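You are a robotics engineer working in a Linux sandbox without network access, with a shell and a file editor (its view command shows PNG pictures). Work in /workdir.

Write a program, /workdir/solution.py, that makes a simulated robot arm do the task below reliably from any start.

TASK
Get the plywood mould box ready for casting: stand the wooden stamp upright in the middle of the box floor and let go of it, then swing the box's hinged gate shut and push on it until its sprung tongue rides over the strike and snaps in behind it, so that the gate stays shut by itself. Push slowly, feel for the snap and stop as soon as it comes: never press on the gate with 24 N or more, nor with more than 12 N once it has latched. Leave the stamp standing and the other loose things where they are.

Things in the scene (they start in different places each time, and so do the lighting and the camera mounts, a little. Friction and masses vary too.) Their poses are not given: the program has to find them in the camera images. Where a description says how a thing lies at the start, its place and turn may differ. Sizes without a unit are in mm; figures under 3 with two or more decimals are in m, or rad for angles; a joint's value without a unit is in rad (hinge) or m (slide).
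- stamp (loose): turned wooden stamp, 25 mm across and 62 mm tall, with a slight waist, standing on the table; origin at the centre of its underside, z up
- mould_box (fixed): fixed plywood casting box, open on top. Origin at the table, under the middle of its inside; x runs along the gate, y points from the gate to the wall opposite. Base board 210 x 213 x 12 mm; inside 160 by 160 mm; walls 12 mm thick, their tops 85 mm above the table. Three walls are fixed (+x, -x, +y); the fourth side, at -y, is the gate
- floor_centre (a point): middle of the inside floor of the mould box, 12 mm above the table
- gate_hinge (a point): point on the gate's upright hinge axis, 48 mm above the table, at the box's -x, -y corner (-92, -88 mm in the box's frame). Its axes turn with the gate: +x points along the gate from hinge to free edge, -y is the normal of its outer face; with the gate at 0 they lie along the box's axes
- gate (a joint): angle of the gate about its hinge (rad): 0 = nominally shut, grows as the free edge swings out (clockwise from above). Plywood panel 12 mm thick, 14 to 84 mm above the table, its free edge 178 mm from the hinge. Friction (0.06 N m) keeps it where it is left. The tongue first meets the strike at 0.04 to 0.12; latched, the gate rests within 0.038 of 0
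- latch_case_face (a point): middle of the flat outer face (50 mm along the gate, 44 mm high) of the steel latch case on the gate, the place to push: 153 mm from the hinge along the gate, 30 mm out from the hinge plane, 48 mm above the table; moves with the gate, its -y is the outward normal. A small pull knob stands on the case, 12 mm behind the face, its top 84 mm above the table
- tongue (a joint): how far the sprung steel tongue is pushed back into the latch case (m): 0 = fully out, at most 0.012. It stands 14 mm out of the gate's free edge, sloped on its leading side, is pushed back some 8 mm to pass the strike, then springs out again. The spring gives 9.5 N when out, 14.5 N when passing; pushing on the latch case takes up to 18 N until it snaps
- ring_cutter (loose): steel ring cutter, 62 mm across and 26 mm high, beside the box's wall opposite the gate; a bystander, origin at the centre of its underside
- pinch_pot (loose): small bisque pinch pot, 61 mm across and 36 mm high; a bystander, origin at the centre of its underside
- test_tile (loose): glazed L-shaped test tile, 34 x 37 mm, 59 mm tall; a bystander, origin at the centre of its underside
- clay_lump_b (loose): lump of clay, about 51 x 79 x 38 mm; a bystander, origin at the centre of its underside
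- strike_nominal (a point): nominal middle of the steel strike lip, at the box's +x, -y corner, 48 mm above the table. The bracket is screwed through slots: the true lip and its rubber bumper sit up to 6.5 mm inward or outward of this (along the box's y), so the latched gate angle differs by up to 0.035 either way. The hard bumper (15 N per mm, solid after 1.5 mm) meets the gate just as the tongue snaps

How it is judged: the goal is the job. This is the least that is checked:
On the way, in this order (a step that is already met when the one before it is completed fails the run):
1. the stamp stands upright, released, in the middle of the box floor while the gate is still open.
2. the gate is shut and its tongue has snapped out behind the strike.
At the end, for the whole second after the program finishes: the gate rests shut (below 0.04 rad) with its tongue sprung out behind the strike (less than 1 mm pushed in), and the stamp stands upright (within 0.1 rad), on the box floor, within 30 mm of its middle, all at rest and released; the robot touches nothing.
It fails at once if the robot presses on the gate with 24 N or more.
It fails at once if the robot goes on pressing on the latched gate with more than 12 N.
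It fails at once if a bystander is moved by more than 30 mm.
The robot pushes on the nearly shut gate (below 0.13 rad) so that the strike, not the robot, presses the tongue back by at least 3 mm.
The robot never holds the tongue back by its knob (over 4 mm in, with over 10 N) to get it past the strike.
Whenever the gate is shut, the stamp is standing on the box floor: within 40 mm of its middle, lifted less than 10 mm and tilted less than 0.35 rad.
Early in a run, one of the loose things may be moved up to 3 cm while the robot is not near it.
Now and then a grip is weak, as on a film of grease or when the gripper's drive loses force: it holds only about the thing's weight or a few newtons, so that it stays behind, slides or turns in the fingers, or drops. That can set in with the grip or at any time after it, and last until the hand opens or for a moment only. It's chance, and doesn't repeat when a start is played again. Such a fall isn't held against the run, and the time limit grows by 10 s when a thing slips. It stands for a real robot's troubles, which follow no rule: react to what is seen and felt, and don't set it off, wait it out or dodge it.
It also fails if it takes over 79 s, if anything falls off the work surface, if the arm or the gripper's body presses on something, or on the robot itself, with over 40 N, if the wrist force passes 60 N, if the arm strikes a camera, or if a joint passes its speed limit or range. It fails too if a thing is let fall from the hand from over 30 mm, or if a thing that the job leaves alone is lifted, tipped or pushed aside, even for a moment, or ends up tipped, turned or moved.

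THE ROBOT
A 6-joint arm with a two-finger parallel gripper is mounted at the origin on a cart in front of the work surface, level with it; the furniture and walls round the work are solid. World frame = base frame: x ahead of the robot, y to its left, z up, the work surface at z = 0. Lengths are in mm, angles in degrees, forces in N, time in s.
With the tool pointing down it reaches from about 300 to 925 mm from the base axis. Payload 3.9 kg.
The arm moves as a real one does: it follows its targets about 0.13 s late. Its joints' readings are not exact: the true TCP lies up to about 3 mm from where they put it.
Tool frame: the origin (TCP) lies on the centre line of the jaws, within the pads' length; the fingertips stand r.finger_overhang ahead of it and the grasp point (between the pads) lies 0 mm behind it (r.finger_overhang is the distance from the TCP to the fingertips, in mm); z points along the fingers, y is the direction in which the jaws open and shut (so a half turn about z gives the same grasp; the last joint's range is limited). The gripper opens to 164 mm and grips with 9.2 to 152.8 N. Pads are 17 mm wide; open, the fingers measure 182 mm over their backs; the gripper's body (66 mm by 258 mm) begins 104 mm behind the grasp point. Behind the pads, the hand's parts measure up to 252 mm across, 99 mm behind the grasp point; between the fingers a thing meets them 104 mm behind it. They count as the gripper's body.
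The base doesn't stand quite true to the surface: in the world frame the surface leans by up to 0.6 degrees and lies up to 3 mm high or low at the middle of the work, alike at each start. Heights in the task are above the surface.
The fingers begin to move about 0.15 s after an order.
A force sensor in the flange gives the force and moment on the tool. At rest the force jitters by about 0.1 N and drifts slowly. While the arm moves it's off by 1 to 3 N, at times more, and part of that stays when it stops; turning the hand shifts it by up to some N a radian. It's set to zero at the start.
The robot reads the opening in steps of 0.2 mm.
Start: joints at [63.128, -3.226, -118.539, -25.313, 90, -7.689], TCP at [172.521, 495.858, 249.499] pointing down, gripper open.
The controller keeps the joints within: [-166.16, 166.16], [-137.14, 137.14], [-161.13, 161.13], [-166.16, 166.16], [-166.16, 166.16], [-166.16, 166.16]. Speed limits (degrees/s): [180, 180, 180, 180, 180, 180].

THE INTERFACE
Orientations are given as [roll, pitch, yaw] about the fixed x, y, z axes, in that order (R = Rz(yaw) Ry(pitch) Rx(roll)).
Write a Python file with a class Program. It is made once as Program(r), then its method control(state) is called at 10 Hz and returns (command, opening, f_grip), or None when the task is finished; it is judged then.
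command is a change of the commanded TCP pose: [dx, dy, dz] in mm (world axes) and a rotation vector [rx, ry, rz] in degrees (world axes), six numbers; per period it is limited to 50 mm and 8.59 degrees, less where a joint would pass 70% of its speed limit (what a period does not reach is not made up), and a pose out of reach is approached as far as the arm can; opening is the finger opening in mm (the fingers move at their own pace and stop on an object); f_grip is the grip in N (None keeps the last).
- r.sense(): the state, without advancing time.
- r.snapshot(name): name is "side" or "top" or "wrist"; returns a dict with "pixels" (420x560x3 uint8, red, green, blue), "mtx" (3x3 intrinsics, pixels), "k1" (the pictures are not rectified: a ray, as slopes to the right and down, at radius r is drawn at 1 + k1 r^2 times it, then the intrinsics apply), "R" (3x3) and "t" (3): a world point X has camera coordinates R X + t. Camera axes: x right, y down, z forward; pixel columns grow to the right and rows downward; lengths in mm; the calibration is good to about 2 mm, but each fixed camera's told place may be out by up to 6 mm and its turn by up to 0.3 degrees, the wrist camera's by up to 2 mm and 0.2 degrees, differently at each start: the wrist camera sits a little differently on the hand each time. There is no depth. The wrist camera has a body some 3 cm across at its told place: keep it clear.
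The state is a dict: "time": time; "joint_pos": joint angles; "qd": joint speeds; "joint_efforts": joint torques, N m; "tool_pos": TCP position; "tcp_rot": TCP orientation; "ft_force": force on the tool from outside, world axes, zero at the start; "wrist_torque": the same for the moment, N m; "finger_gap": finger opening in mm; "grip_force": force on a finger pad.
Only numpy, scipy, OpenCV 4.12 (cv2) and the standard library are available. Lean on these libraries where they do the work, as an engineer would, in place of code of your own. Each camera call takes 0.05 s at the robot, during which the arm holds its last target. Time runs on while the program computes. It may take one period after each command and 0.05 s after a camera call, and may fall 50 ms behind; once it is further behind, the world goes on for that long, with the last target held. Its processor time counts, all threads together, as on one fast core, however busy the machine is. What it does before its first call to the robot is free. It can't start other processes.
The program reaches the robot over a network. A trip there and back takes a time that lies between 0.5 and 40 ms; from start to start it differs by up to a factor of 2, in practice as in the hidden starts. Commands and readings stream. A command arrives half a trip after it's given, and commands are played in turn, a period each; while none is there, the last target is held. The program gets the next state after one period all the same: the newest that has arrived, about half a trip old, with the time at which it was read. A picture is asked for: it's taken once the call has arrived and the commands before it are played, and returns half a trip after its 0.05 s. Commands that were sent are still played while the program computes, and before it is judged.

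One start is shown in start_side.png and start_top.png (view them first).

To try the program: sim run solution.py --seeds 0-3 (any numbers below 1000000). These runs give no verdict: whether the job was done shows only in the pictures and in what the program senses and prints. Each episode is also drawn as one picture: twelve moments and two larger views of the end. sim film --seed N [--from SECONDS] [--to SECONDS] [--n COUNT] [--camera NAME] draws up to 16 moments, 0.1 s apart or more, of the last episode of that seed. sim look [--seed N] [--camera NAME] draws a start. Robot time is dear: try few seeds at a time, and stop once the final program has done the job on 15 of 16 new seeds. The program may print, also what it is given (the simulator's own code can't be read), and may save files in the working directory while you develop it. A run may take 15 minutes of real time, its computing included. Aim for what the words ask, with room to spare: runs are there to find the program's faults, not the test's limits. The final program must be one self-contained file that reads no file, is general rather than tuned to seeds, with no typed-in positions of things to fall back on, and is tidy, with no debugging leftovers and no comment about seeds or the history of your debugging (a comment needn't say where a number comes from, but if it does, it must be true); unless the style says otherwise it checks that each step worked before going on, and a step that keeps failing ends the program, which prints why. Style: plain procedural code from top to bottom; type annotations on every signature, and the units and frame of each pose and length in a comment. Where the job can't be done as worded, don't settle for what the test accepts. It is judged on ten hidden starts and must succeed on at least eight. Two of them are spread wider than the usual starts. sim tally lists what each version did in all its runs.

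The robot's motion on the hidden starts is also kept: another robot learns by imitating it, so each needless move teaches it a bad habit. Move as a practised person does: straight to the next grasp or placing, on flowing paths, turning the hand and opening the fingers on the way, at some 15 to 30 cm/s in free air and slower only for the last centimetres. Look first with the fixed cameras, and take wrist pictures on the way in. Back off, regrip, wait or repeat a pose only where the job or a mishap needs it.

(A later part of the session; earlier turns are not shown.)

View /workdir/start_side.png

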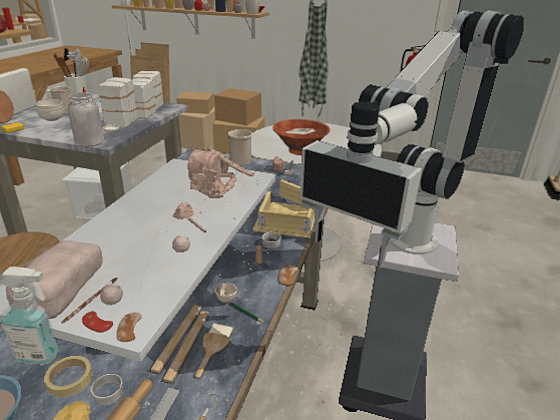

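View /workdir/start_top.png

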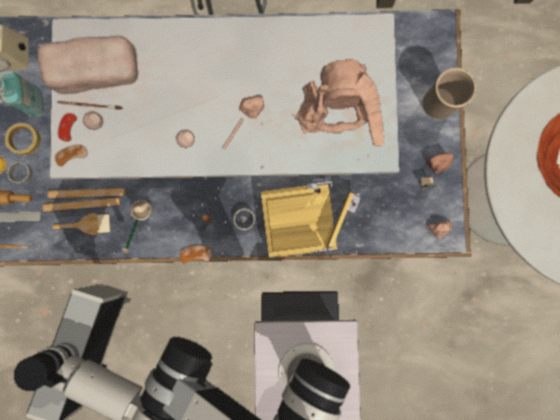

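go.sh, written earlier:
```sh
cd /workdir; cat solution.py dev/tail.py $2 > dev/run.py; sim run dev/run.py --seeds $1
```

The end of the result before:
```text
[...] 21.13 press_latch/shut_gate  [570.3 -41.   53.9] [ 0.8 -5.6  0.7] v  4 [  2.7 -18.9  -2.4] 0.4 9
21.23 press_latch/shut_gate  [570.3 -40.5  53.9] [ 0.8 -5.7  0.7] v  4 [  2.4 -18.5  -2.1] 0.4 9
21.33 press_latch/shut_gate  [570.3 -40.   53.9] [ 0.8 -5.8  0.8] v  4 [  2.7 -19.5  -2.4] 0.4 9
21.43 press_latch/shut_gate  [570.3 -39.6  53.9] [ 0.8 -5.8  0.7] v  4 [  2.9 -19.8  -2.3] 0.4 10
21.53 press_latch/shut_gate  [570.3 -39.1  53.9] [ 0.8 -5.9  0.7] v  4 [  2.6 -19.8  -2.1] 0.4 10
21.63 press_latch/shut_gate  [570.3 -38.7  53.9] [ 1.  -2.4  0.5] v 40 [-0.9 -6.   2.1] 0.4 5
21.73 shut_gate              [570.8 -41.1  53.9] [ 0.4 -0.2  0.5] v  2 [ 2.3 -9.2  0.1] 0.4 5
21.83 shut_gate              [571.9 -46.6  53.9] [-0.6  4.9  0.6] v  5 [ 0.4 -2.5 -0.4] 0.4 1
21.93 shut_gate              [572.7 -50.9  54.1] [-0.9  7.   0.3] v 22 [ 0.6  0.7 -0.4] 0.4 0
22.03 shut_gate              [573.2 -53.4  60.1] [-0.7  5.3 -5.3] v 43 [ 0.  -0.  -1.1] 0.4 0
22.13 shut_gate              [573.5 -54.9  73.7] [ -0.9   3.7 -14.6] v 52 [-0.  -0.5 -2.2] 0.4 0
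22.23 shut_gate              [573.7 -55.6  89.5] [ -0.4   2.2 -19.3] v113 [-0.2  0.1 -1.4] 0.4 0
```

```bash
cd /workdir; PYTHONPATH=dev python3 - <<'E'
from ed import *
between('def touch_down','def let_go','''def dropped(arm: Arm) -> bool:
    """Whether the fingers have closed on nothing."""
    return arm.state["finger_gap"] < EMPTY_GAP


def touch_down(arm: Arm, above: list[Via], goal: Array, rot: Rotation, depth: float = 7.0) -> Motion:
    """Come in by the route above and sink until contact is felt, at most depth (mm) below
    goal (mm, world). Losing the stamp on the way ends the descent at once."""
    def interrupted() -> bool:
        return dropped(arm) or arm.forces[-1][2] - arm.forces[-4:][0][2] > 2 * TOUCH_FORCE

    def stop(lift: float) -> Motion:
        yield from step(arm, at_height(arm.pos, arm.state["tool_pos"][2] + lift), rot)

    if (yield from move(arm, above + [(goal + 5 * UP, 60.0)], rot, TOUCH_SPEED, interrupted)):
        yield from stop(3.0)
        yield from hold(arm, 0.3, lambda: dropped(arm))
    free = arm.state["ft_force"][2]     # N, world z
    while (arm.pos[2] > goal[2] - depth and arm.state["ft_force"][2] - free < TOUCH_FORCE
           and not dropped(arm)):
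        yield from step(arm, arm.pos - TOUCH_SPEED * PERIOD * UP, rot)
    if not dropped(arm):
        yield from stop(0.2)


def close_on_stamp(arm: Arm) -> Motion:
    """Close the fingers; return whether they hold something."""
    arm.opening = HOLD_OPENING
    yield from hold(arm, 1.2, lambda: arm.state["grip_force"] > 0.8 * GRIP or dropped(arm))
    return not dropped(arm)


''')
rep("    arm.opening = 0.0\n    yield from step(arm, grasp(), rot)","    arm.opening = HOLD_OPENING\n    yield from step(arm, grasp(), rot)")
rep("GRIP = 15.0 ","GRIP = 10.0 ")
rep("EMPTY_GAP = 14.0            # mm: fingers closer than this hold nothing","HOLD_OPENING = 18.0         # mm: just under the head's width, so empty fingers do not shut over it\nEMPTY_GAP = 18.7            # mm: fingers closer than this hold nothing")
rep("np.array([153.0, -39.0, 54.0])","np.array([160.0, -39.0, 54.0])")
rep('''    goal = scene.stamp.middle + (tip + 3 - LYING_Z) * UP
''','''    goal = scene.stamp.middle + (tip + 5 - LYING_Z) * UP
''')
rep('''goal, rot)
    if arm.pos[2] > goal[2] + 7:
        return False
    yield from step(arm, arm.pos + 1.5 * UP, rot)
    return (yield from close_on_stamp(arm))''','''goal, rot, depth=0.0)
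    return arm.pos[2] < goal[2] + 5 and (yield from close_on_stamp(arm))''')
rep('''    yield from touch_down(arm, fast(at_height(goal, (goal[2] + arm.pos[2]) / 2)), goal, rot)''','''    yield from touch_down(arm, [(at_height(goal, (goal[2] + arm.pos[2]) / 2), 130.0)], goal, rot)''')
save()
E
for h in hA hB hD hE; do sed -i 's/else 0.0;/else HOLD_OPENING;/' dev/$h.py; done; sed -i 's/27.0 if _H\[.n.\]<3/25.0 if _H["n"]<2/' dev/hE.py
mv data/r* old/; bash dev/go.sh 16-18 dev/hE.py; bash dev/go.sh 14; python3 dev/summ.py data/r*
```

```text
seed 16: ran (46.2 s)
  peaks (forces smoothed over 0.04 s; joint_speed as a share of its limit): {'wrist_N': 17.65, 'joint_speed': 0.47}
  printed:
      box [467.87, 11.257, 0.228, 0.672]
      survey stamp [441.3 467.1  30. ] split 53
      t=1.4 stamp (array([438.7, 453.2,  30. ]), None, 0.93, 'from box 442.9')
      t=1.8 stamp (array([438.5, 453.2,  30. ]), None, 0.96, 'from box 442.9')
      box [473.107, 15.265, 0.225, 0.672]
    The stamp slipped out of the fingers; looking for it again.
      t=6.6 stamp (array([436.8,  42.4,  23.2]), np.float64(2.479720994788725), 0.95, 'from box 45.3')
      t=6.9 stamp (array([436.8,  42.5,  23.2]), np.float64(2.4823622146330235), 0.94, 'from box 45.4')
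      t=21.2 stamp (array([451.8, 309. ,  11.2]), np.float64(4.798051673469518), 0.95, 'from box 294.5')
      t=21.4 stamp (array([451.9, 308.9,  11.2]), np.float64(4.788511472638313), 0.96, 'from box 294.4')
      t=31.8 stamp (array([453.6, 300.7,  30. ]), None, 0.93, 'from box 286.1')
      t=32.1 stamp (array([453.5, 300.8,  30. ]), None, 0.93, 'from box 286.2')
      t=32.5 stamp (array([453.5, 300.6,  30. ]), None, 0.93, 'from box 286.1')
      box [474.415, 15.549, 0.223, 0.672]
      t=37.9 stamp (array([473.8,  14.9,  42. ]), None, 0.94, 'from box 0.9')
      gate 0.028000000000000136
      t=44.8 stamp (array([472.7,  17.8,  42. ]), None, 0.93, 'from box 2.8')
    Done: the stamp stands in the box and the gate is latched.
    /workdir/data/r27363_4477.pkl
seed 17: ran (7.62 s)
  peaks (forces smoothed over 0.04 s; joint_speed as a share of its limit): {'wrist_N': 8.23, 'joint_speed': 0.23}
  printed:
      box [460.063, -82.508, -0.076, 0.486]
      survey stamp [559.7 363.8  30. ] split 48
      t=1.9 stamp (array([565.6, 362. ,  30. ]), None, 0.88, 'from box 456.8')
      t=2.3 stamp (array([565. , 362.1,  30. ]), None, 0.89, 'from box 456.9')
      box [467.292, -83.421, -0.075, 0.486]
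    The stamp slipped out of the fingers; looking for it again.
    Stopped: the hand ran into something.
    /workdir/data/r27275_4479.pkl
seed 18: ran (43.89 s)
  peaks (forces smoothed over 0.04 s; joint_speed as a share of its limit): {'wrist_N': 15.71, 'joint_speed': 0.58}
  printed:
      box [465.248, 49.339, -0.212, 0.885]
      survey stamp [511.5 358.9  30. ] split 50
      t=1.7 stamp (array([516.1, 381.4,  30. ]), None, 0.93, 'from box 336.0')
      t=2.2 stamp (array([514.2, 382.7,  30. ]), None, 0.91, 'from box 337.0')
      box [466.002, 41.994, -0.213, 0.885]
    The stamp slipped out of the fingers; looking for it again.
      t=6.6 stamp (array([421.6,  48.5,  23.2]), np.float64(3.2348810181791743), 0.96, 'from box 44.9')
      t=6.9 stamp (array([421.8,  48.2,  23.2]), np.float64(3.2286522422667927), 0.96, 'from box 44.7')
      t=18.1 stamp (array([510.5, 345.1,  11.2]), np.float64(4.5665694723789025), 0.95, 'from box 306.3')
      t=28.5 stamp (array([509.9, 335.8,  30. ]), None, 0.89, 'from box 297.0')
      t=28.8 stamp (array([510. , 335.7,  30. ]), None, 0.89, 'from box 297.0')
      t=29.2 stamp (array([509.9, 336. ,  30. ]), None, 0.9, 'from box 297.3')
      box [465.897, 42.292, -0.214, 0.885]
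      t=34.7 stamp (array([465.3,  40.5,  42. ]), None, 0.91, 'from box 1.9')
      gate -0.007999999999999896
      t=42.5 stamp (array([466.1,  44.7,  42. ]), None, 0.95, 'from box 2.4')
    Done: the stamp stands in the box and the gate is latched.
    /workdir/data/r27355_4478.pkl
seed 16 drawn, picture: /workdir/pics/film_24_16.png
seed 17 drawn, picture: /workdir/pics/film_24_17.png
seed 18 drawn, picture: /workdir/pics/film_24_18.png
3 run
seed 14: ran (17.34 s)
  peaks (forces smoothed over 0.04 s; joint_speed as a share of its limit): {'wrist_N': 18.98, 'joint_speed': 0.28}
  printed:
      box [481.967, 73.389, 0.198, 0.923]
      survey stamp [473.2 312.7  30. ] split 52
      t=1.7 stamp (array([478.2, 305.8,  30. ]), None, 0.93, 'from box 232.4')
      t=2.1 stamp (array([477.8, 306. ,  30. ]), None, 0.95, 'from box 232.7')
      box [486.952, 66.683, 0.195, 0.923]
      t=7.7 stamp (array([488.6,  67. ,  42. ]), None, 0.95, 'from box 1.7')
      gate -0.02399999999999991
      t=16.0 stamp (array([487.4,  69.2,  42. ]), None, 0.94, 'from box 2.5')
    Done: the stamp stands in the box and the gate is latched.
    /workdir/data/r27420_4531.pkl
seed 14 drawn, picture: /workdir/pics/film_25_14.png
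1 run
r27275_4479.pkl touch 8.8N gap 21.3..18.0
r27355_4478.pkl touch 12.8N gap 21.5..18.0 free 1.0s peak 15.7 after [5.6 6.7 0.6 0.8] jump 2.9
r27363_4477.pkl touch 13.2N gap 21.3..18.0 free 0.8s peak 18.1 after [4.5 9.  9.3 2.4 1. ] jump 3.5
r27420_4531.pkl touch 11.0N gap 21.5..21.0 free 1.1s peak 19.5 after [8.8 9.2 2.1 0. ] jump 3.0
```

```bash
cd /workdir; python3 dev/plot.py data/r27275_4479.pkl 5.4 8; python3 dev/plot.py data/r27420_4531.pkl 2.4 3.8;python3 dev/plot.py data/r27420_4531.pkl 14.5 15.8;  sim film --seed 17 --from 5.7 --to 6.8 --n 12 --camera wrist
```

```text
 5.45 move/put_in_box        [464.7 -62.7 149.5] [ 5.9 21.6  9.3] v202 [-0.8 -0.7  0.9] 21.3 10
 5.55 move/put_in_box        [462.3 -73.2 134.7] [ 5.2 16.6 18. ] v170 [-0.9 -0.8  2.2] 21.3 10
 5.72 move/touch_down        [461.6 -81.1 119.2] [ 1.9  9.8 17.5] v133 [-0.9  1.4  1.6] 21.3 10
 5.82 move/touch_down        [464.6 -83.1 104.2] [-0.8  5.6 20.9] v132 [-1.3 -0.2  0.7] 23.0 0
 5.92 move/touch_down        [466.3 -83.3  90.8] [-1.1  2.3 20. ] v148 [-0.2 -1.1  0.8] 22.4 0
 6.02 move/touch_down        [466.9 -83.4  79.8] [-0.1  1.2 17.3] v138 [0.3 0.3 0.8] 18.4 0
 6.12 stop/touch_down        [466.9 -83.4 100.1] [  1.    0.7 -11. ] v 81 [ 1.2 -0.6  9.2] 18.0 5
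 6.22 move/find_again        [466.9 -83.4 120.5] [ -0.9   1.3 -24.2] v 75 [-1.  -0.1 -2.8] 18.0 0
 6.32 move/find_again        [466.1 -82.   96.2] [ 1.7 -0.5 14.1] v142 [-0.1 -0.   7.2] 20.4 0
 2.45 move/pick_up           [477.8 306.   61.8] [ 2.1 -0.1 23.2] v189 [-0.5  0.3 -1.4] 52.1 0
 2.55 move/pick_up           [477.8 306.   51.1] [ 1.6 -0.1 17.6] v163 [ 0.6 -0.  -0.9] 52.1 0
 2.65 move/pick_up           [477.8 306.   44.8] [ 1.4 -0.2 11.7] v122 [-0.   0.1 -1. ] 52.1 0
 2.75 pick_up/place_stamp    [477.8 306.   43. ] [ 1.1 -0.2  5.8] v 78 [ 0.6 -0.6 -0.7] 52.1 0
 2.85 hold/close_on_stamp    [477.8 306.   43. ] [0.9 0.  2.2] v 36 [-0.   0.4 -0.5] 49.5 0
 2.95 hold/close_on_stamp    [477.8 306.   43. ] [0.7 0.3 1.2] v 10 [-0.3  0.5 -0.1] 37.1 0
 3.05 hold/close_on_stamp    [477.8 306.   43. ] [0.6 0.4 1. ] v  3 [-0.1  0.3 -0.3] 22.8 0
 3.15 hold/close_on_stamp    [477.8 306.   43. ] [0.5 0.4 0.9] v  1 [0.6 0.1 0.4] 21.5 10
 3.25 move/put_in_box        [477.8 306.   46.6] [ 0.5  0.5 -2.6] v  1 [-0.   0.6 -0.5] 21.5 6
 3.35 move/put_in_box        [477.8 305.8  57. ] [ -0.8   0.1 -11.1] v 24 [-0.2 -0.4 -2.1] 21.0 10
 3.45 move/put_in_box        [477.8 304.6  74.5] [ -1.2   1.1 -20.1] v 85 [ 0.1  0.  -1.9] 21.0 10
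 3.55 move/put_in_box        [477.8 301.   98.7] [ -1.2   4.2 -28.9] v154 [ 0.2  0.6 -2.7] 21.0 10
 3.65 move/put_in_box        [478.  292.9 124. ] [ -1.1   9.4 -32.7] v217 [-0.6  1.6 -2.7] 21.0 10
 3.75 move/put_in_box        [478.2 280.9 142.7] [ -0.7  14.8 -27.4] v249 [1.  1.2 0.7] 21.0 10
14.57 press_latch/shut_gate  [577.1 -39.2  53.9] [ 0.8 -5.5  0.7] v  4 [  2.3 -18.2  -2.8] 0.4 9
14.68 press_latch/shut_gate  [577.1 -38.7  53.9] [ 0.8 -5.6  0.7] v  4 [  2.6 -19.1  -2.4] 0.4 9
14.78 press_latch/shut_gate  [577.1 -38.3  53.9] [ 0.8 -5.6  0.7] v  4 [  2.4 -18.8  -2.6] 0.4 9
14.88 press_latch/shut_gate  [577.1 -37.8  53.9] [ 0.9 -5.1  0.7] v 10 [ -0.6 -14.9   1.6] 0.4 4
14.97 press_latch/shut_gate  [577.  -37.8  53.9] [ 1.  -2.1  0.5] v 30 [ 2.2 -8.4 -0.2] 0.4 4
15.07 shut_gate              [577.5 -40.2  53.9] [0.6 0.4 0.5] v  1 [ 2.4 -8.7 -0.9] 0.4 4
15.18 shut_gate              [578.6 -45.8  53.9] [-0.5  5.4  0.6] v  5 [ 1.1 -1.7 -0.4] 0.4 1
15.28 shut_gate              [579.4 -50.   54.1] [-0.9  7.1  0.3] v 26 [ 0.3  0.2 -0.2] 0.4 0
15.38 shut_gate              [579.9 -52.5  60.1] [-0.7  5.2 -5.3] v 44 [ 0.5 -0.3 -1.2] 0.4 0
15.47 shut_gate              [580.2 -54.   73.7] [ -1.    3.6 -14.7] v 53 [-0.1 -0.1 -2.1] 0.4 0
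15.57 shut_gate              [580.4 -54.7  89.5] [ -0.4   2.1 -19.3] v114 [ 0.2 -0.4 -0.7] 0.4 0
15.68 shut_gate              [580.4 -54.9 100.8] [  0.2   1.2 -16.4] v143 [ 0.4 -0.  -0.3] 0.4 0
15.78 shut_gate              [580.4 -55.  107.6] [  0.5   0.8 -10.8] v124 [-0.1  0.1  0.2] 0.4 0
picture: /workdir/pics/part_0_17.png
```

View /workdir/pics/part_0_17.png

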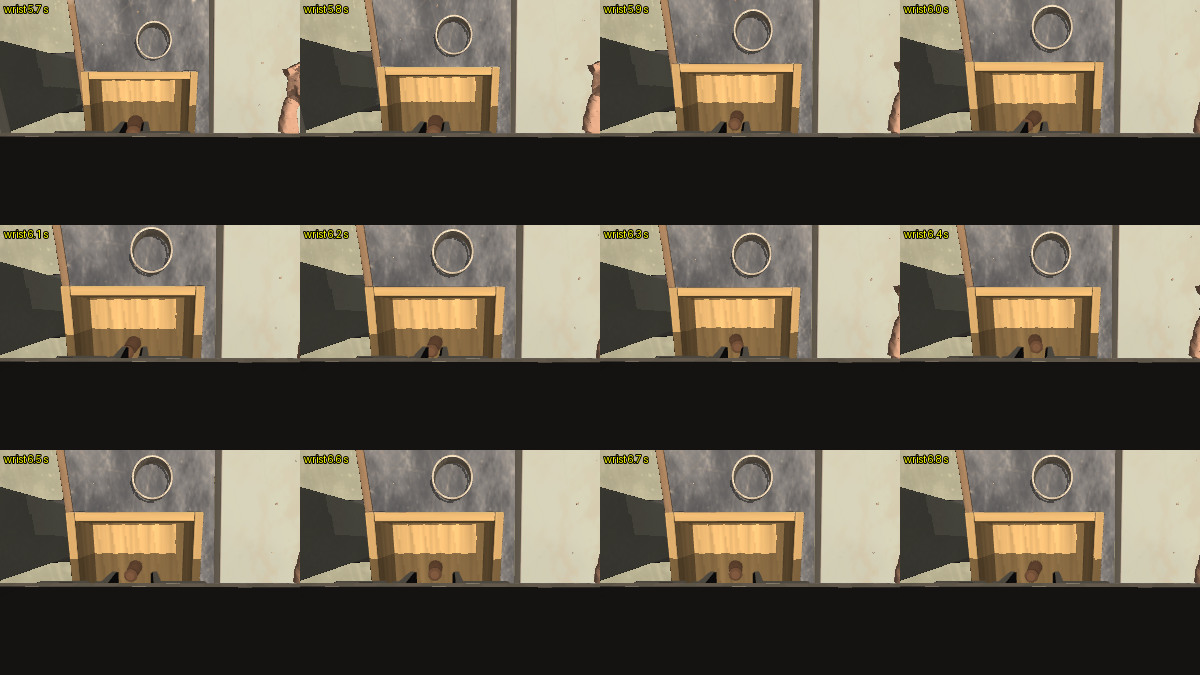

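```bash
cd /workdir; PYTHONPATH=dev python3 - <<'E'
from ed import *
between('def force_change','def fast','''def force_rise(arm: Arm) -> float:
    """How much the force (N) on the tool has grown in the last 0.3 s."""
    return float(np.linalg.norm(arm.forces[-1]) - np.linalg.norm(arm.forces[0]))


def move(arm: Arm, route: list[Via], rot: Rotation, end_speed: float = 0.0,
         until: Callable[[], bool] = lambda: False) -> Motion:
    """Follow the route, turning to rot (world); return whether the condition cut it short."""
    for pos, turn in plan(arm, route, rot, end_speed):
        yield from step(arm, pos, turn)
        if until():
            return True
        if force_rise(arm) > BUMP and arm.velocity @ (arm.forces[-1] - arm.forces[0]) < 0:
            yield from step(arm, arm.state["tool_pos"], arm.rot)
            raise Failure("the hand ran into something")
    return False


''')
s_old='''    yield from move(arm, descent()[1:], rot, until=lambda: arm.pos[2] < grasp()[2] + 7 or force_change(arm) > 6)
    if force_change(arm) > 6:
        return False
'''
rep(s_old,'''    yield from move(arm, descent()[1:], rot,
                    until=lambda: arm.pos[2] < grasp()[2] + 7 or pushed_up(arm))
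    if pushed_up(arm):
        yield from stop_sinking(arm, 3.0)
        return False
''')
between('def touch_down','def close_on_stamp','''def pushed_up(arm: Arm) -> bool:
    """Whether the sinking hand has just landed on something."""
    return arm.forces[-1][2] - arm.forces[0][2] > LANDING_FORCE


def stop_sinking(arm: Arm, lift: float) -> Motion:
    """Take the target, which runs ahead of the arm, back to lift (mm) above the TCP."""
    yield from step(arm, at_height(arm.pos, arm.state["tool_pos"][2] + lift), arm.rot)
    arm.velocity = np.zeros(3)


def touch_down(arm: Arm, above: list[Via], goal: Array, rot: Rotation, depth: float = 7.0) -> Motion:
    """Come in by the route above and sink until contact is felt, at most depth (mm) below
    goal (mm, world). Losing the stamp on the way ends the descent at once."""
    if (yield from move(arm, above + [(goal + 5 * UP, 60.0)], rot, TOUCH_SPEED,
                        lambda: dropped(arm) or pushed_up(arm))):
        yield from stop_sinking(arm, 3.0)
        yield from hold(arm, 0.3, lambda: dropped(arm))
    free = arm.state["ft_force"][2]     # N, world z
    while (arm.pos[2] > goal[2] - depth and arm.state["ft_force"][2] - free < TOUCH_FORCE
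           and not dropped(arm)):
        yield from step(arm, arm.pos - TOUCH_SPEED * PERIOD * UP, rot)
    if not dropped(arm):
        yield from stop_sinking(arm, 0.2)


''')
rep("TOUCH_FORCE = 2.5           # N\n","TOUCH_FORCE = 2.5           # N: contact, at the touch speed\nLANDING_FORCE = 5.5         # N: contact, at higher speeds\n")
rep("    forces: list[Array] = field(default_factory=list)   # N, world: one reading per period","    forces: deque[Array]    # N, world: the readings of the last 0.3 s")
rep("from dataclasses import dataclass, field","from collections import deque\nfrom dataclasses import dataclass")
rep("np.mean(arm.forces[-2:], axis=0)         #","(arm.forces[-1] + arm.forces[-2]) / 2    #")
rep('''state["finger_gap"], np.zeros(3), [state["ft_force"]])''','''state["finger_gap"], np.zeros(3),
              deque([state["ft_force"]], maxlen=4))''')
rep("a change this large within 0.3 s is an unplanned contact","a rise this large within 0.3 s is an unplanned contact")
rep('''        for pos, turn in plan(arm, fast(clear, at_height(clear, 110)), rot, 0.0):
            yield from step(arm, pos, turn)
''','''        yield from move(arm, fast(clear, at_height(clear, 110)), rot)
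''')
between('def working_yaw','def from_box','''def working_yaw(box: Array) -> float:
    """The tool's world yaw, with the camera towards the box. The jaws are slightly askew to the
    shut gate, so that the finger further from the hinge, which has more leverage, does the pushing."""
    return min(box[2] + np.pi / 2 + 0.06, MAX_YAW)


''')
rep("MAX_YAW = 1.72 ","MAX_YAW = 1.88 ")
save()
E
cat solution.py; awk 'length>105{print FILENAME":"FNR": "length}' solution.py
```

```text
"""Stand the stamp in the mould box, then push the gate shut until its latch snaps.

Units are mm, N and s; angles are in rad unless a comment says otherwise.
Frames:
  world  the robot's base, z up from the work surface
  box    on the table under the middle of the box, x along the shut gate, y away from it
  gate   on the table under the hinge, x towards the free edge, -y outward
  stamp  in the middle of its underside, z towards its head
  tool   at the TCP, z along the fingers, y along the jaws' travel, wrist camera on the +x side
Every function that moves the arm is a generator: it yields one command per control period.
"""
from collections import deque
from dataclasses import dataclass
from itertools import product
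from typing import Any, Callable, Generator

import cv2
import numpy as np
from scipy.interpolate import BSpline
from scipy.optimize import least_squares
from scipy.signal import find_peaks
from scipy.spatial.transform import Rotation

Array = np.ndarray
Command = tuple[Array, float, float]    # pose change (mm, degrees, world), opening (mm), grip (N)
Motion = Generator[Command, dict, Any]
Pose = tuple[Array, Rotation]           # TCP position (mm) and orientation, world
Via = tuple[Array, float]               # control point (mm, world) and the top speed there (mm/s)


def block(x: tuple[float, float], y: tuple[float, float], z: tuple[float, float]) -> Array:
    """The corners of a cuboid with these extents (mm, in the caller's frame)."""
    return np.array(list(product(x, y, z)), float)


def turned(profile: list[tuple[float, float]]) -> Array:
    """Points on a solid turned about z from (height, radius) pairs (mm, stamp frame)."""
    around = np.linspace(0, 2 * np.pi, 16, endpoint=False)
    return np.array([(r * np.cos(a), r * np.sin(a), z) for z, r in profile for a in around])


# The things, as convex solids.
BASE_BOARD = block((-98, 112), (-118, 95), (0, 12))             # mm, box frame
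WALLS = [block((-92, -80), (-66, 92), (12, 85)),                # mm, box frame
         block((80, 92), (-66, 92), (12, 85)),
         block((-92, 92), (80, 92), (12, 85))]
HINGE = np.array([-92.0, -88.0, 0.0])                           # mm, box frame
GATE_PANEL = block((2, 178), (-6, 6), (14, 84))                 # mm, gate frame
STAMP_SOLIDS = [turned([(0, 12), (10, 12.5), (30, 10.5), (45, 7.5)]),       # mm, stamp frame
                turned([(45, 7.5), (53, 9.8), (58, 8.8), (62, 5.5)])]
FLOOR_Z = 12.0              # mm, world: the box floor
STAMP_MIDDLE = 30.0         # mm, stamp frame z: the point by which the stamp is located
LYING_Z = 11.2              # mm above its support: that point when the stamp lies
LYING_DIP = 0.05            # how far the head of a lying stamp points below the horizontal
STAMP_TAPER = 0.088         # mm of grip width lost per mm towards the head
LATCHED_ANGLE = 0.06        # largest gate angle, as measured, that counts as shut

# Seeing.
HAND_ROW = 250              # px: the gripper's body fills the wrist picture below this row
STAMP_HUE = 36.0            # degrees, as in Picture.hue
SPLIT_HUE = 53.0            # degrees: the plywood is yellower than this, except in reddish light
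MIN_MATCH = 0.65            # least overlap of a model's silhouette with its colour patch
GOOD_MATCH = 0.78           # an overlap that needs no second opinion

# Moving.
PERIOD = 0.1                # s
CRUISE = 280.0              # mm/s
ACCELERATION = 700.0        # mm/s^2, along and across the path
BRAKING = 450.0             # mm/s^2
TURN_RATE = 0.9             # rad/s, mean over a turn
BUMP = 12.0                 # N: a rise this large within 0.3 s is an unplanned contact
UP = np.array([0.0, 0.0, 1.0])
TRAVEL_Z = 160.0            # mm, world: TCP height at which a held stamp clears the walls
MAX_YAW = 1.88              # world: leaves the last joint room on the gate's side of the box
TRIES = 5

# Handling the stamp.
GRIP = 10.0                 # N
OPENING = 52.0              # mm
NARROW_OPENING = 40.0       # mm, across a lying stamp
LONG_OPENING = 78.0         # mm, over the ends of a lying stamp
GRASP_HEIGHT = 43.0         # mm, stamp frame z of the TCP: the stamp hangs below the fingertips
HOLD_OPENING = 18.0         # mm: just under the head's width, so empty fingers do not shut over it
EMPTY_GAP = 18.7            # mm: fingers closer than this hold nothing
TOUCH_SPEED = 5.0           # mm/s
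TOUCH_FORCE = 2.5           # N: contact, at the touch speed
LANDING_FORCE = 5.5         # N: contact, at higher speeds
PLACE_TOLERANCE = 18.0      # mm from the middle of the floor

# Pushing the gate.
PUSH_POINT = np.array([160.0, -39.0, 54.0])     # mm, gate frame: TCP with fingers on the case face
OVER_GATE_Z = 125.0         # mm, world: TCP height at which the fingertips clear the gate
FREE_ANGLE = 0.15           # the tongue cannot touch the strike above this gate angle
SWING_SPEED = 150.0         # mm/s
FEEL_SPEED = 14.0           # mm/s, until the tongue meets the strike
PRESS_SPEED = 4.5           # mm/s, while the strike presses the tongue back
SEAT_SPEED = 3.0            # mm/s, from the strike's edge to the bumper
PRESS_LIMIT = 22.0          # N
SEAT_FORCE = 4.0            # N: the gate is against its bumper
SNAP_FALL = 3.5             # N: the least fall of the push at the snap
SNAP_JUMP = 2.0             # mm: the least jump of the gate at the snap
SIDE_GIVE = np.array([0.025, 0.025, 0.006])     # mm per N and period, world axes


class Failure(Exception):
    """The job cannot go on; the message says why."""


@dataclass
class Arm:
    robot: Any
    state: dict
    pos: Array              # mm, world: commanded TCP position
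    rot: Rotation           # world: commanded TCP orientation
    opening: float          # mm: commanded finger opening
    velocity: Array         # mm/s, world: commanded
    forces: deque[Array]    # N, world: the readings of the last 0.3 s


@dataclass
class Picture:
    calibration: dict
    red: Array              # log(red/green), 0 for grey
    yellow: Array           # log(green/blue), 0 for grey
    hue: Array              # degrees from the red axis towards the yellow one


@dataclass
class Stamp:
    middle: Array           # mm, world
    heading: float | None   # world azimuth from foot to head if it lies, None if it stands


@dataclass
class Scene:
    grey: Array             # where grey lies in the colour plane under this start's light
    split_hue: float        # degrees: the stamp's wood is redder than this, the plywood yellower
    box: Array              # x, y (mm, world), yaw about world z, gate angle
    stamp: Stamp
    home: Pose              # where the arm hides nothing from the fixed cameras
    clearing: Array         # mm, world: a free place on the table


# ---------------------------------------------------------------- geometry

def spin(yaw: float) -> Array:
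    """The matrix of a turn about z."""
    return cv2.Rodrigues(yaw * UP)[0]


def level(azimuth: float) -> Array:
    """The horizontal unit vector at this world azimuth."""
    return np.array([np.cos(azimuth), np.sin(azimuth), 0.0])


def at_height(point: Array, z: float) -> Array:
    """The point's x and y at height z (mm, world)."""
    return np.array([point[0], point[1], z])


def apart(a: Array, b: Array) -> float:
    """The horizontal distance (mm) between two world points."""
    return float(np.hypot(a[0] - b[0], a[1] - b[1]))


def pointing_down(yaw: float) -> Rotation:
    """The world orientation of the tool pointing down, its x axis at this azimuth."""
    return Rotation.from_euler("xyz", [np.pi, 0, yaw])


def working_yaw(box: Array) -> float:
    """The tool's world yaw, with the camera towards the box. The jaws are slightly askew to the
    shut gate, so that the finger further from the hinge, which has more leverage, does the pushing."""
    return min(box[2] + np.pi / 2 + 0.06, MAX_YAW)


def from_box(box: Array, points: Array) -> Array:
    """Box-frame points in the world (mm)."""
    return points @ spin(box[2]).T + at_height(box, 0)


def to_box(box: Array, points: Array) -> Array:
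    """World points in the box frame (mm)."""
    return (points - at_height(box, 0)) @ spin(box[2])


def from_gate(box: Array, angle: float, points: Array) -> Array:
    """Gate-frame points in the world (mm), with the gate at this angle."""
    return from_box(box, points @ spin(-angle).T + HINGE)


def support_z(box: Array, point: Array) -> float:
    """The height (mm, world) of what lies under a world point: the base board or the table."""
    local = to_box(box, point)[:2]
    on_board = np.all((local > BASE_BOARD[0, :2]) & (local < BASE_BOARD[-1, :2]))
    return FLOOR_Z if on_board else 0.0


def box_solids(box: Array) -> list[Array]:
    """The base board, the walls and the gate (mm, world)."""
    fixed = [from_box(box, solid) for solid in [BASE_BOARD, *WALLS]]
    return [*fixed, from_gate(box, box[3], GATE_PANEL)]


def stamp_solids(stamp: Stamp) -> list[Array]:
    """The stamp's body and head (mm, world)."""
    turn = np.eye(3)
    if stamp.heading is not None:
        turn = spin(stamp.heading) @ cv2.Rodrigues(np.array([0, np.pi / 2 + LYING_DIP, 0]))[0]
    return [(solid - STAMP_MIDDLE * UP) @ turn.T + stamp.middle for solid in STAMP_SOLIDS]


def distance_outside(polygons: list[Array], points: Array) -> Array:
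    """Signed distance of 2D points from a union of convex anticlockwise polygons."""
    distances = []
    for corners in polygons:
        edges = np.roll(corners, -1, axis=0) - corners
        normals = edges[:, ::-1] * [1, -1] / np.linalg.norm(edges, axis=1, keepdims=True)
        distances.append((points @ normals.T - np.sum(corners * normals, axis=1)).max(axis=1))
    return np.min(distances, axis=0)


def hull(points: Array) -> Array:
    """The convex hull of 2D points, anticlockwise."""
    return points[cv2.convexHull(points.astype(np.float32), returnPoints=False)[:, 0]]


def finger_room(box: Array, point: Array, yaw: float, opening: float) -> float:
    """The gap (mm) between the box's uprights and open fingers at a world point and yaw."""
    back = opening / 2 + 9      # mm, tool y of a finger's back
    footprint = np.array(list(product((-12, 0, 12), np.linspace(-back, back, 11), [0])))
    uprights = [hull(solid[:, :2]) for solid in box_solids(box)[1:]]
    return float(distance_outside(uprights, (footprint @ spin(yaw).T + point)[:, :2]).min())


# ---------------------------------------------------------------- seeing

def colour_plane(pixels: Array) -> Array:
    """log(red/green) and log(green/blue) of each pixel: shade leaves these as they are."""
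    logs = cv2.LUT(cv2.GaussianBlur(pixels, (3, 3), 0), np.log(np.arange(8, 264, dtype=np.float32)))
    return cv2.transform(logs, np.array([[1.0, -1.0, 0.0], [0.0, 1.0, -1.0]]))


def to_picture(shot: dict, grey: Array, rows: int) -> Picture:
    """The top rows (px) of a snapshot, in the colour plane about grey."""
    red, yellow = cv2.split(colour_plane(shot["pixels"][:rows]) - grey)
    return Picture(shot, red, yellow, np.degrees(np.arctan2(yellow, red)))


def take_picture(arm: Arm, scene: Scene, camera: str) -> Picture:
    """A new picture from one camera."""
    shot = arm.robot.snapshot(camera)
    return to_picture(shot, scene.grey, HAND_ROW if camera == "wrist" else len(shot["pixels"]))


def project(picture: Picture, points: Array) -> Array:
    """Where world points (mm) are drawn (px)."""
    camera = picture.calibration
    local = points @ camera["R"].T + camera["t"]
    slopes = local[:, :2] / local[:, 2:]
    slopes *= 1 + camera["k1"] * np.sum(slopes ** 2, axis=1, keepdims=True)
    return slopes @ camera["mtx"][:2, :2].T + camera["mtx"][:2, 2]


def unproject(picture: Picture, pixels: Array, z: float) -> Array:
    """The world points (mm) at height z that are drawn at these pixels."""
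    camera = picture.calibration
    slopes = cv2.undistortPoints(np.reshape(pixels, (-1, 1, 2)).astype(float), camera["mtx"],
                                 np.array([camera["k1"], 0.0, 0.0, 0.0]))
    rays = cv2.convertPointsToHomogeneous(slopes)[:, 0] @ camera["R"]
    eye = -camera["R"].T @ camera["t"]
    return eye + rays * (z - eye[2]) / rays[:, 2:]


def opened(mask: Array, size: int) -> Array:
    """The mask without what is thinner than size (px)."""
    disc = cv2.getStructuringElement(cv2.MORPH_ELLIPSE, (size, size))
    return cv2.morphologyEx(mask.astype(np.uint8), cv2.MORPH_OPEN, disc)


def plywood_mask(picture: Picture, split_hue: float) -> Array:
    """The pixels with the box's colour."""
    return opened((picture.yellow > 0.18) & (picture.hue > split_hue) & (picture.hue < 115), 3)


def stamp_mask(picture: Picture, least_red: float, split_hue: float) -> Array:
    """The pixels with the stamp's colour, and the highlights that they enclose."""
    wood = (picture.red > least_red) & (picture.hue > -20) & (picture.hue < split_hue)
    mask = wood.astype(np.uint8)
    small = [outline for outline in contours(mask) if len(outline) < 400]
    return opened(cv2.drawContours(mask, small, -1, 1, cv2.FILLED), 5)


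def contours(mask: Array) -> list[Array]:
    """The outlines (px) of the mask's patches."""
    return [c[:, 0] for c in cv2.findContours(mask, cv2.RETR_EXTERNAL, cv2.CHAIN_APPROX_NONE)[0]]


def silhouette(picture: Picture, solids: list[Array]) -> list[Array]:
    """One polygon (px) for each convex solid (mm, world)."""
    return [hull(project(picture, solid)) for solid in solids]


def match(picture: Picture, mask: Array, solids: list[Array]) -> float:
    """Intersection over union of the mask and the solids' silhouette, in a window around it."""
    polygons = silhouette(picture, solids)
    corners = np.vstack(polygons)
    margin = 0.2 * np.ptp(corners, axis=0).min() + 2
    low = np.maximum(corners.min(axis=0) - margin, 0).astype(int)
    high = np.maximum(corners.max(axis=0) + margin, 0).astype(int) + 1
    seen = mask[low[1]:high[1], low[0]:high[0]]
    if not seen.any():
        return 0.0
    rows, columns = np.indices(seen.shape).reshape(2, -1)
    drawn = distance_outside(polygons, np.column_stack([columns, rows]) + low) < 0
    return np.count_nonzero(drawn & seen.ravel()) / np.count_nonzero(drawn | seen.ravel())


def fit_outline(picture: Picture, outline: Array, model: Callable[[Array], list[Array]],
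                guess: Array, spread: Array) -> Array:
    """The model parameters, near the guess, whose silhouette runs along the outline (px)."""
    size = np.array(picture.hue.shape[::-1])
    outline = outline[np.all((outline > 1) & (outline < size - 2), axis=1)]
    outline = outline[::len(outline) // 150 + 1]

    def misfit(change: Array, start: Array) -> Array:
        values = start + change * spread
        distances = distance_outside(silhouette(picture, model(values)), outline)
        return np.r_[distances + 0.5, (values - guess) / spread]

    fitted = guess
    for scale in (12.0, 3.0, 1.0):      # px: first draw the model in, then disregard stray points
< truncated lines 333-567 >
...yield from stop_sinking(arm, 0.2)


def close_on_stamp(arm: Arm) -> Motion:
    """Close the fingers; return whether they hold something."""
    arm.opening = HOLD_OPENING
    yield from hold(arm, 1.2, lambda: arm.state["grip_force"] > 0.8 * GRIP or dropped(arm))
    return not dropped(arm)


def let_go(arm: Arm) -> Motion:
    """Open the fingers until they are off the stamp."""
    gap = arm.state["finger_gap"]       # mm
    arm.opening = gap + 22
    yield from hold(arm, 1.0, lambda: arm.state["finger_gap"] > gap + 4)


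# ---------------------------------------------------------------- the stamp

def look_for_stamp(arm: Arm, scene: Scene, reach: float) -> bool:
    """Update the stamp from a wrist picture, if it shows within reach (mm) of its last place."""
    stamp = find_stamp(take_picture(arm, scene, "wrist"), scene, reach)
    scene.stamp = stamp or scene.stamp
    return stamp is not None


def roomiest_yaw(scene: Scene, yaws: Array, opening: float) -> float | None:
    """The first of these tool yaws (world) at which the open fingers clear the box."""
    return next((yaw for yaw in yaws
                 if finger_room(scene.box, scene.stamp.middle, yaw, opening) > 2), None)


def pick_up(arm: Arm, scene: Scene) -> Motion:
    """Come down on the standing stamp, looking on the way, and grip it; return whether it is held."""
    arm.opening = OPENING
    yaws = working_yaw(scene.box) + np.radians([0, -30, 30, -60, 60, -90])
    yaw = roomiest_yaw(scene, yaws, OPENING)
    if yaw is None:
        raise Failure("the stamp stands where the fingers cannot reach it")
    rot = pointing_down(yaw)

    def grasp() -> Array:
        return scene.stamp.middle + (GRASP_HEIGHT - STAMP_MIDDLE) * UP

    def descent() -> list[Via]:
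        return fast(grasp() + 65 * UP, grasp() + 30 * UP) + [(grasp(), 80.0)]

    if apart(arm.pos, grasp()) > 150:
        # Coming in a little behind keeps the gripper's body from hiding the stamp.
        behind = at_height(grasp(), 190) - 12 * level(yaw)
        yield from move(arm, fast(behind) + descent(), rot, until=lambda: arm.pos[2] < 165)
        look_for_stamp(arm, scene, 60)
    expected = grasp()
    yield from move(arm, descent(), rot, until=lambda: arm.pos[2] < grasp()[2] + 80)
    seen = look_for_stamp(arm, scene, 60)
    if seen and scene.stamp.heading is None and apart(grasp(), expected) > 8:
        # The stamp has been moved: line up again before the fingers pass its head.
        yield from move(arm, fast(grasp() + 60 * UP - 5 * level(yaw)), rot)
        seen = look_for_stamp(arm, scene, 60)
    if not seen or scene.stamp.heading is not None:
        return False
    yield from move(arm, descent()[1:], rot,
                    until=lambda: arm.pos[2] < grasp()[2] + 7 or pushed_up(arm))
    if pushed_up(arm):
        yield from stop_sinking(arm, 3.0)
        return False
    arm.opening = HOLD_OPENING
    yield from step(arm, grasp(), rot)
    return (yield from close_on_stamp(arm))


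def put_in_box(arm: Arm, scene: Scene) -> Motion:
    """Carry the held stamp to the middle of the floor and let go; return whether it got there."""
    rot = pointing_down(working_yaw(scene.box))
    gap = arm.state["finger_gap"]       # mm
    away = apart(arm.pos, scene.box)    # mm
    over = at_height(scene.box, TRAVEL_Z)
    lift = at_height(arm.pos, TRAVEL_Z)
    route = fast(lift, over + (lift - over) * min(0.5, 100 / away), over, over - 80 * UP)
    yield from move(arm, route, rot, CRUISE / 2,
                    lambda: dropped(arm) or apart(arm.pos, scene.box) < 15 and arm.pos[2] > 110)
    if dropped(arm):
        return False
    scene.box = refine_box(take_picture(arm, scene, "wrist"), scene.split_hue, scene.box)
    slid = np.clip((gap - arm.state["finger_gap"] - 0.25) / STAMP_TAPER, 0, 30)     # mm
    goal = at_height(scene.box, FLOOR_Z + GRASP_HEIGHT + slid)
    yield from touch_down(arm, [(at_height(goal, (goal[2] + arm.pos[2]) / 2), 130.0)], goal, rot)
    if dropped(arm):
        return False
    yield from let_go(arm)
    scene.stamp = Stamp(at_height(scene.box, FLOOR_Z + STAMP_MIDDLE), None)
    return True


def stands_in_middle(scene: Scene) -> bool:
    """Whether the stamp, as last seen, stands where it should."""
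    return scene.stamp.heading is None and apart(scene.stamp.middle, scene.box) < PLACE_TOLERANCE


def leave_box(arm: Arm, scene: Scene) -> Motion:
    """Rise and set off for the gate; return whether the stamp is seen standing in its place."""
    route = fast(at_height(arm.pos, OVER_GATE_Z + 15)) + gate_route(scene.box)
    yield from move(arm, route, arm.rot, until=lambda: apart(arm.pos, scene.box) > 45)
    return look_for_stamp(arm, scene, 100) and stands_in_middle(scene)


def find_again(arm: Arm, scene: Scene) -> Motion:
    """After a mishap, hover over the stamp until it is seen close below and at rest."""
    yaw = working_yaw(scene.box)
    arm.opening = OPENING
    for _ in range(TRIES):
        hover = at_height(scene.stamp.middle, TRAVEL_Z) - 30 * level(yaw)
        rise = fast(at_height(arm.pos, TRAVEL_Z)) if arm.pos[2] < OVER_GATE_Z else []
        yield from move(arm, rise + fast(hover), pointing_down(yaw))
        for _ in range(10):
            yield from hold(arm, 0.2)
            before = scene.stamp
            seen = look_for_stamp(arm, scene, 250)
            if not seen or apart(before.middle, scene.stamp.middle) < 2:
                break
        if seen and apart(scene.stamp.middle, hover + 70 * level(yaw)) < 100:
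            return
        if not seen:
            yield from move(arm, fast(scene.home[0]), scene.home[1])
            scene.stamp = find_stamp(take_picture(arm, scene, "top"), scene, 400) or scene.stamp
    raise Failure("the stamp is lost from sight")


def clearing_azimuth(scene: Scene) -> float:
    """The world azimuth from the box to the clearing: the bench is free along this line."""
    return float(np.arctan2(scene.clearing[1] - scene.box[1], scene.clearing[0] - scene.box[0]))


def half_turned(yaw: float, near: float) -> float:
    """The yaw, give or take half turns, that is closest to near."""
    return near + (yaw - near + np.pi / 2) % np.pi - np.pi / 2


def grip_lying(arm: Arm, scene: Scene, rot: Rotation, tip: float) -> Motion:
    """Grip the lying stamp with the fingertips, which reach tip (mm) below the TCP, just off its
    support; return whether it is held."""
    goal = scene.stamp.middle + (tip + 5 - LYING_Z) * UP
    yield from move(arm, fast(at_height(goal, OVER_GATE_Z)), rot)
    yield from touch_down(arm, [(goal + 30 * UP, 150.0)], goal, rot, depth=0.0)
    return arm.pos[2] < goal[2] + 5 and (yield from close_on_stamp(arm))


def bring_to_clearing(arm: Arm, scene: Scene) -> Motion:
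    """Lay the fallen stamp in the clearing, along the line on which there is room to tilt the hand."""
    line = clearing_azimuth(scene)
    for askew, opening in ((0.0, NARROW_OPENING), (np.pi / 2, LONG_OPENING), (0.5, OPENING), (-0.5, OPENING)):
        yaw = roomiest_yaw(scene, np.array([half_turned(scene.stamp.heading + askew, line - 1.0)]), opening)
        if yaw is not None:
            break
    else:
        raise Failure("the stamp lies where the fingers cannot reach it")
    arm.opening = opening
    under = support_z(scene.box, scene.stamp.middle)
    if not (yield from grip_lying(arm, scene, pointing_down(yaw), arm.robot.finger_overhang)):
        return
    rot = pointing_down(line - (np.pi / 2 if opening == LONG_OPENING else 0))
    goal = at_height(scene.clearing, arm.pos[2] - under)
    high = fast(at_height(arm.pos, OVER_GATE_Z))
    yield from move(arm, high, arm.rot, until=lambda: dropped(arm))
    if not dropped(arm):
        yield from move(arm, fast(at_height(goal, OVER_GATE_Z)), rot, until=lambda: dropped(arm))
    if not dropped(arm):
        yield from touch_down(arm, fast(goal + 30 * UP), goal, rot)
        yield from let_go(arm)
    scene.stamp = Stamp(at_height(arm.pos, LYING_Z), line)


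def stand_up(arm: Arm, scene: Scene) -> Motion:
    """Grip the lying stamp with the hand leaning over its head, turn it upright and stand it down."""
    heading = scene.stamp.heading
    jaw_axis = level(heading + np.pi / 2)
    leaning = (Rotation.from_rotvec(np.pi / 4 * jaw_axis)
               * pointing_down(half_turned(heading, clearing_azimuth(scene))))
    arm.opening = NARROW_OPENING
    if not (yield from grip_lying(arm, scene, leaning, 14.0)):
        return
    upright = Rotation.from_rotvec(-(np.pi / 2 + LYING_DIP) * jaw_axis) * leaning
    goal = at_height(arm.pos, STAMP_MIDDLE)
    yield from move(arm, fast(goal + 15 * UP), leaning)
    yield from move(arm, fast(goal + 20 * UP), upright, until=lambda: dropped(arm))
    if not dropped(arm):
        yield from touch_down(arm, [], goal, upright)
        yield from let_go(arm)
        yield from move(arm, fast(arm.pos - 40 * upright.apply(UP) + 40 * UP), upright)
    scene.stamp = Stamp(goal, None)


def can_stand_up(scene: Scene) -> bool:
    """Whether the lying stamp has room around it for the tilted hand."""
    line = clearing_azimuth(scene)
    return (apart(scene.stamp.middle, scene.clearing) < 45
            and abs(half_turned(scene.stamp.heading, line) - line) < 0.5)


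def place_stamp(arm: Arm, scene: Scene) -> Motion:
    """Get the stamp standing in the middle of the box floor."""
    for _ in range(2 * TRIES):
        if scene.stamp.heading is not None:
            yield from (stand_up if can_stand_up(scene) else bring_to_clearing)(arm, scene)
        elif not (yield from pick_up(arm, scene)):
            print("The stamp was not gripped; looking for it again.")
        elif not (yield from put_in_box(arm, scene)):
            print("The stamp slipped out of the fingers; looking for it again.")
            scene.stamp = Stamp(at_height(arm.pos, STAMP_MIDDLE), None)
        elif (yield from leave_box(arm, scene)):
            return
        else:
            print("The stamp is not standing in its place; looking for it again.")
        yield from find_again(arm, scene)
        if stands_in_middle(scene):
            return
    raise Failure("the stamp could not be stood in the box")


# ---------------------------------------------------------------- the gate

def gate_route(box: Array) -> list[Via]:
    """Over the gate, down outside the latch case and round with it until nearly shut."""
    outside = from_gate(box, box[3] + 0.17, PUSH_POINT)
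    over = at_height(outside, OVER_GATE_Z)
    first = max(box[3] + 0.02, FREE_ANGLE + 0.04)
    angles = np.linspace(first, FREE_ANGLE, int((first - FREE_ANGLE) / 0.1) + 2)
    speeds = np.minimum(SWING_SPEED, np.minimum(2 * FEEL_SPEED + 600 * (angles - FREE_ANGLE),
                                                50 + 500 * (first - angles)))       # mm/s
    inward = at_height(box, OVER_GATE_Z) - over
    return (fast(over + 50 * inward / np.linalg.norm(inward), over, outside)
            + [(from_gate(box, a, PUSH_POINT), v) for a, v in zip(angles, speeds)])


def press_latch(arm: Arm, box: Array) -> Motion:
    """Push the nearly shut gate on by feel; return whether the latch snapped.

    The force climbs while the strike presses the tongue back. It falls as the tongue clears the
    strike's edge, the gate jumps forward, and the tongue springs out as the gate meets the bumper.
    """
    normal = level(box[2] + np.pi / 2)
    zero = (arm.forces[-1] + arm.forces[-2]) / 2    # N, world
    angle, peak, passed = FREE_ANGLE, 0.0, False
    edge = arm.state["tool_pos"]                    # mm, world: the TCP just before the fall
    while angle > -0.15:
        force = arm.state["ft_force"] - zero        # N, world
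        push = -force @ normal
        if np.linalg.norm(force) > PRESS_LIMIT:
            return False
        peak = max(peak, push)
        falls = not passed and peak > 2 * SNAP_FALL and push < peak - SNAP_FALL
        passed = passed or falls
        if not passed:
            edge = arm.state["tool_pos"]
        elif push > SEAT_FORCE and (arm.state["tool_pos"] - edge) @ normal > SNAP_JUMP:
            return True
        speed = 0.0 if falls else SEAT_SPEED if passed else PRESS_SPEED if peak > 2.5 else FEEL_SPEED
        turn = speed * PERIOD / PUSH_POINT[0]
        advance = from_gate(box, angle - turn, PUSH_POINT) - from_gate(box, angle, PUSH_POINT)
        angle -= turn
        # Yielding across the push keeps friction on the fingers from adding to the force.
        across = force + push * normal
        give = SIDE_GIVE * (across - np.clip(across, -1, 1))
        yield from step(arm, arm.pos + advance + give, arm.rot)
    return False


def shut_gate(arm: Arm, scene: Scene) -> Motion:
    """Swing the gate to with closed fingers, latch it, withdraw and check the result."""
    rot = pointing_down(working_yaw(scene.box))
    arm.opening = 0.0
    route = gate_route(scene.box)
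    for _ in range(3):
        yield from move(arm, route, rot, FEEL_SPEED)
        snapped = yield from press_latch(arm, scene.box)
        back = -level(scene.box[2] + np.pi / 2)
        yield from step(arm, arm.pos + 2.5 * back, rot)
        clear = arm.pos + 15 * back
        yield from move(arm, fast(clear, at_height(clear, 110)), rot)
        picture = take_picture(arm, scene, "wrist")
        angle = shut_gate_angle(picture, scene)
        if snapped and (angle is None or angle < LATCHED_ANGLE):
            stamp = find_stamp(picture, scene, 60)
            if stamp is None or stamp.heading is not None:
                raise Failure("the gate is latched, but the stamp is not seen standing in its place")
            return
        scene.box[3] = angle or FREE_ANGLE
        print("The gate has not latched; pushing again.")
        route = gate_route(scene.box)[1:]
    raise Failure("the gate would not latch")


# ---------------------------------------------------------------- the job

def job(robot: Any, state: dict) -> Motion:
    """The whole task, from the first look to the last."""
    rot = Rotation.from_euler("xyz", state["tcp_rot"], degrees=True)
    arm = Arm(robot, state, state["tool_pos"], rot, state["finger_gap"], np.zeros(3),
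              deque([state["ft_force"]], maxlen=4))
    try:
        scene = survey(arm)
        yield from place_stamp(arm, scene)
        yield from shut_gate(arm, scene)
        print("Done: the stamp stands in the box and the gate is latched.")
    except Failure as failure:
        print(f"Stopped: {failure}.")


class Program:
    def __init__(self, r: Any) -> None:
        cv2.setNumThreads(1)
        self.robot = r
        self.job: Motion | None = None

    def control(self, state: dict) -> Command | None:
        try:
            if self.job is None:
                self.job = job(self.robot, state)
                return next(self.job)
            return self.job.send(state)
        except StopIteration:
            return None
solution.py:382: 106
solution.py:717: 110
solution.py:718: 108
```

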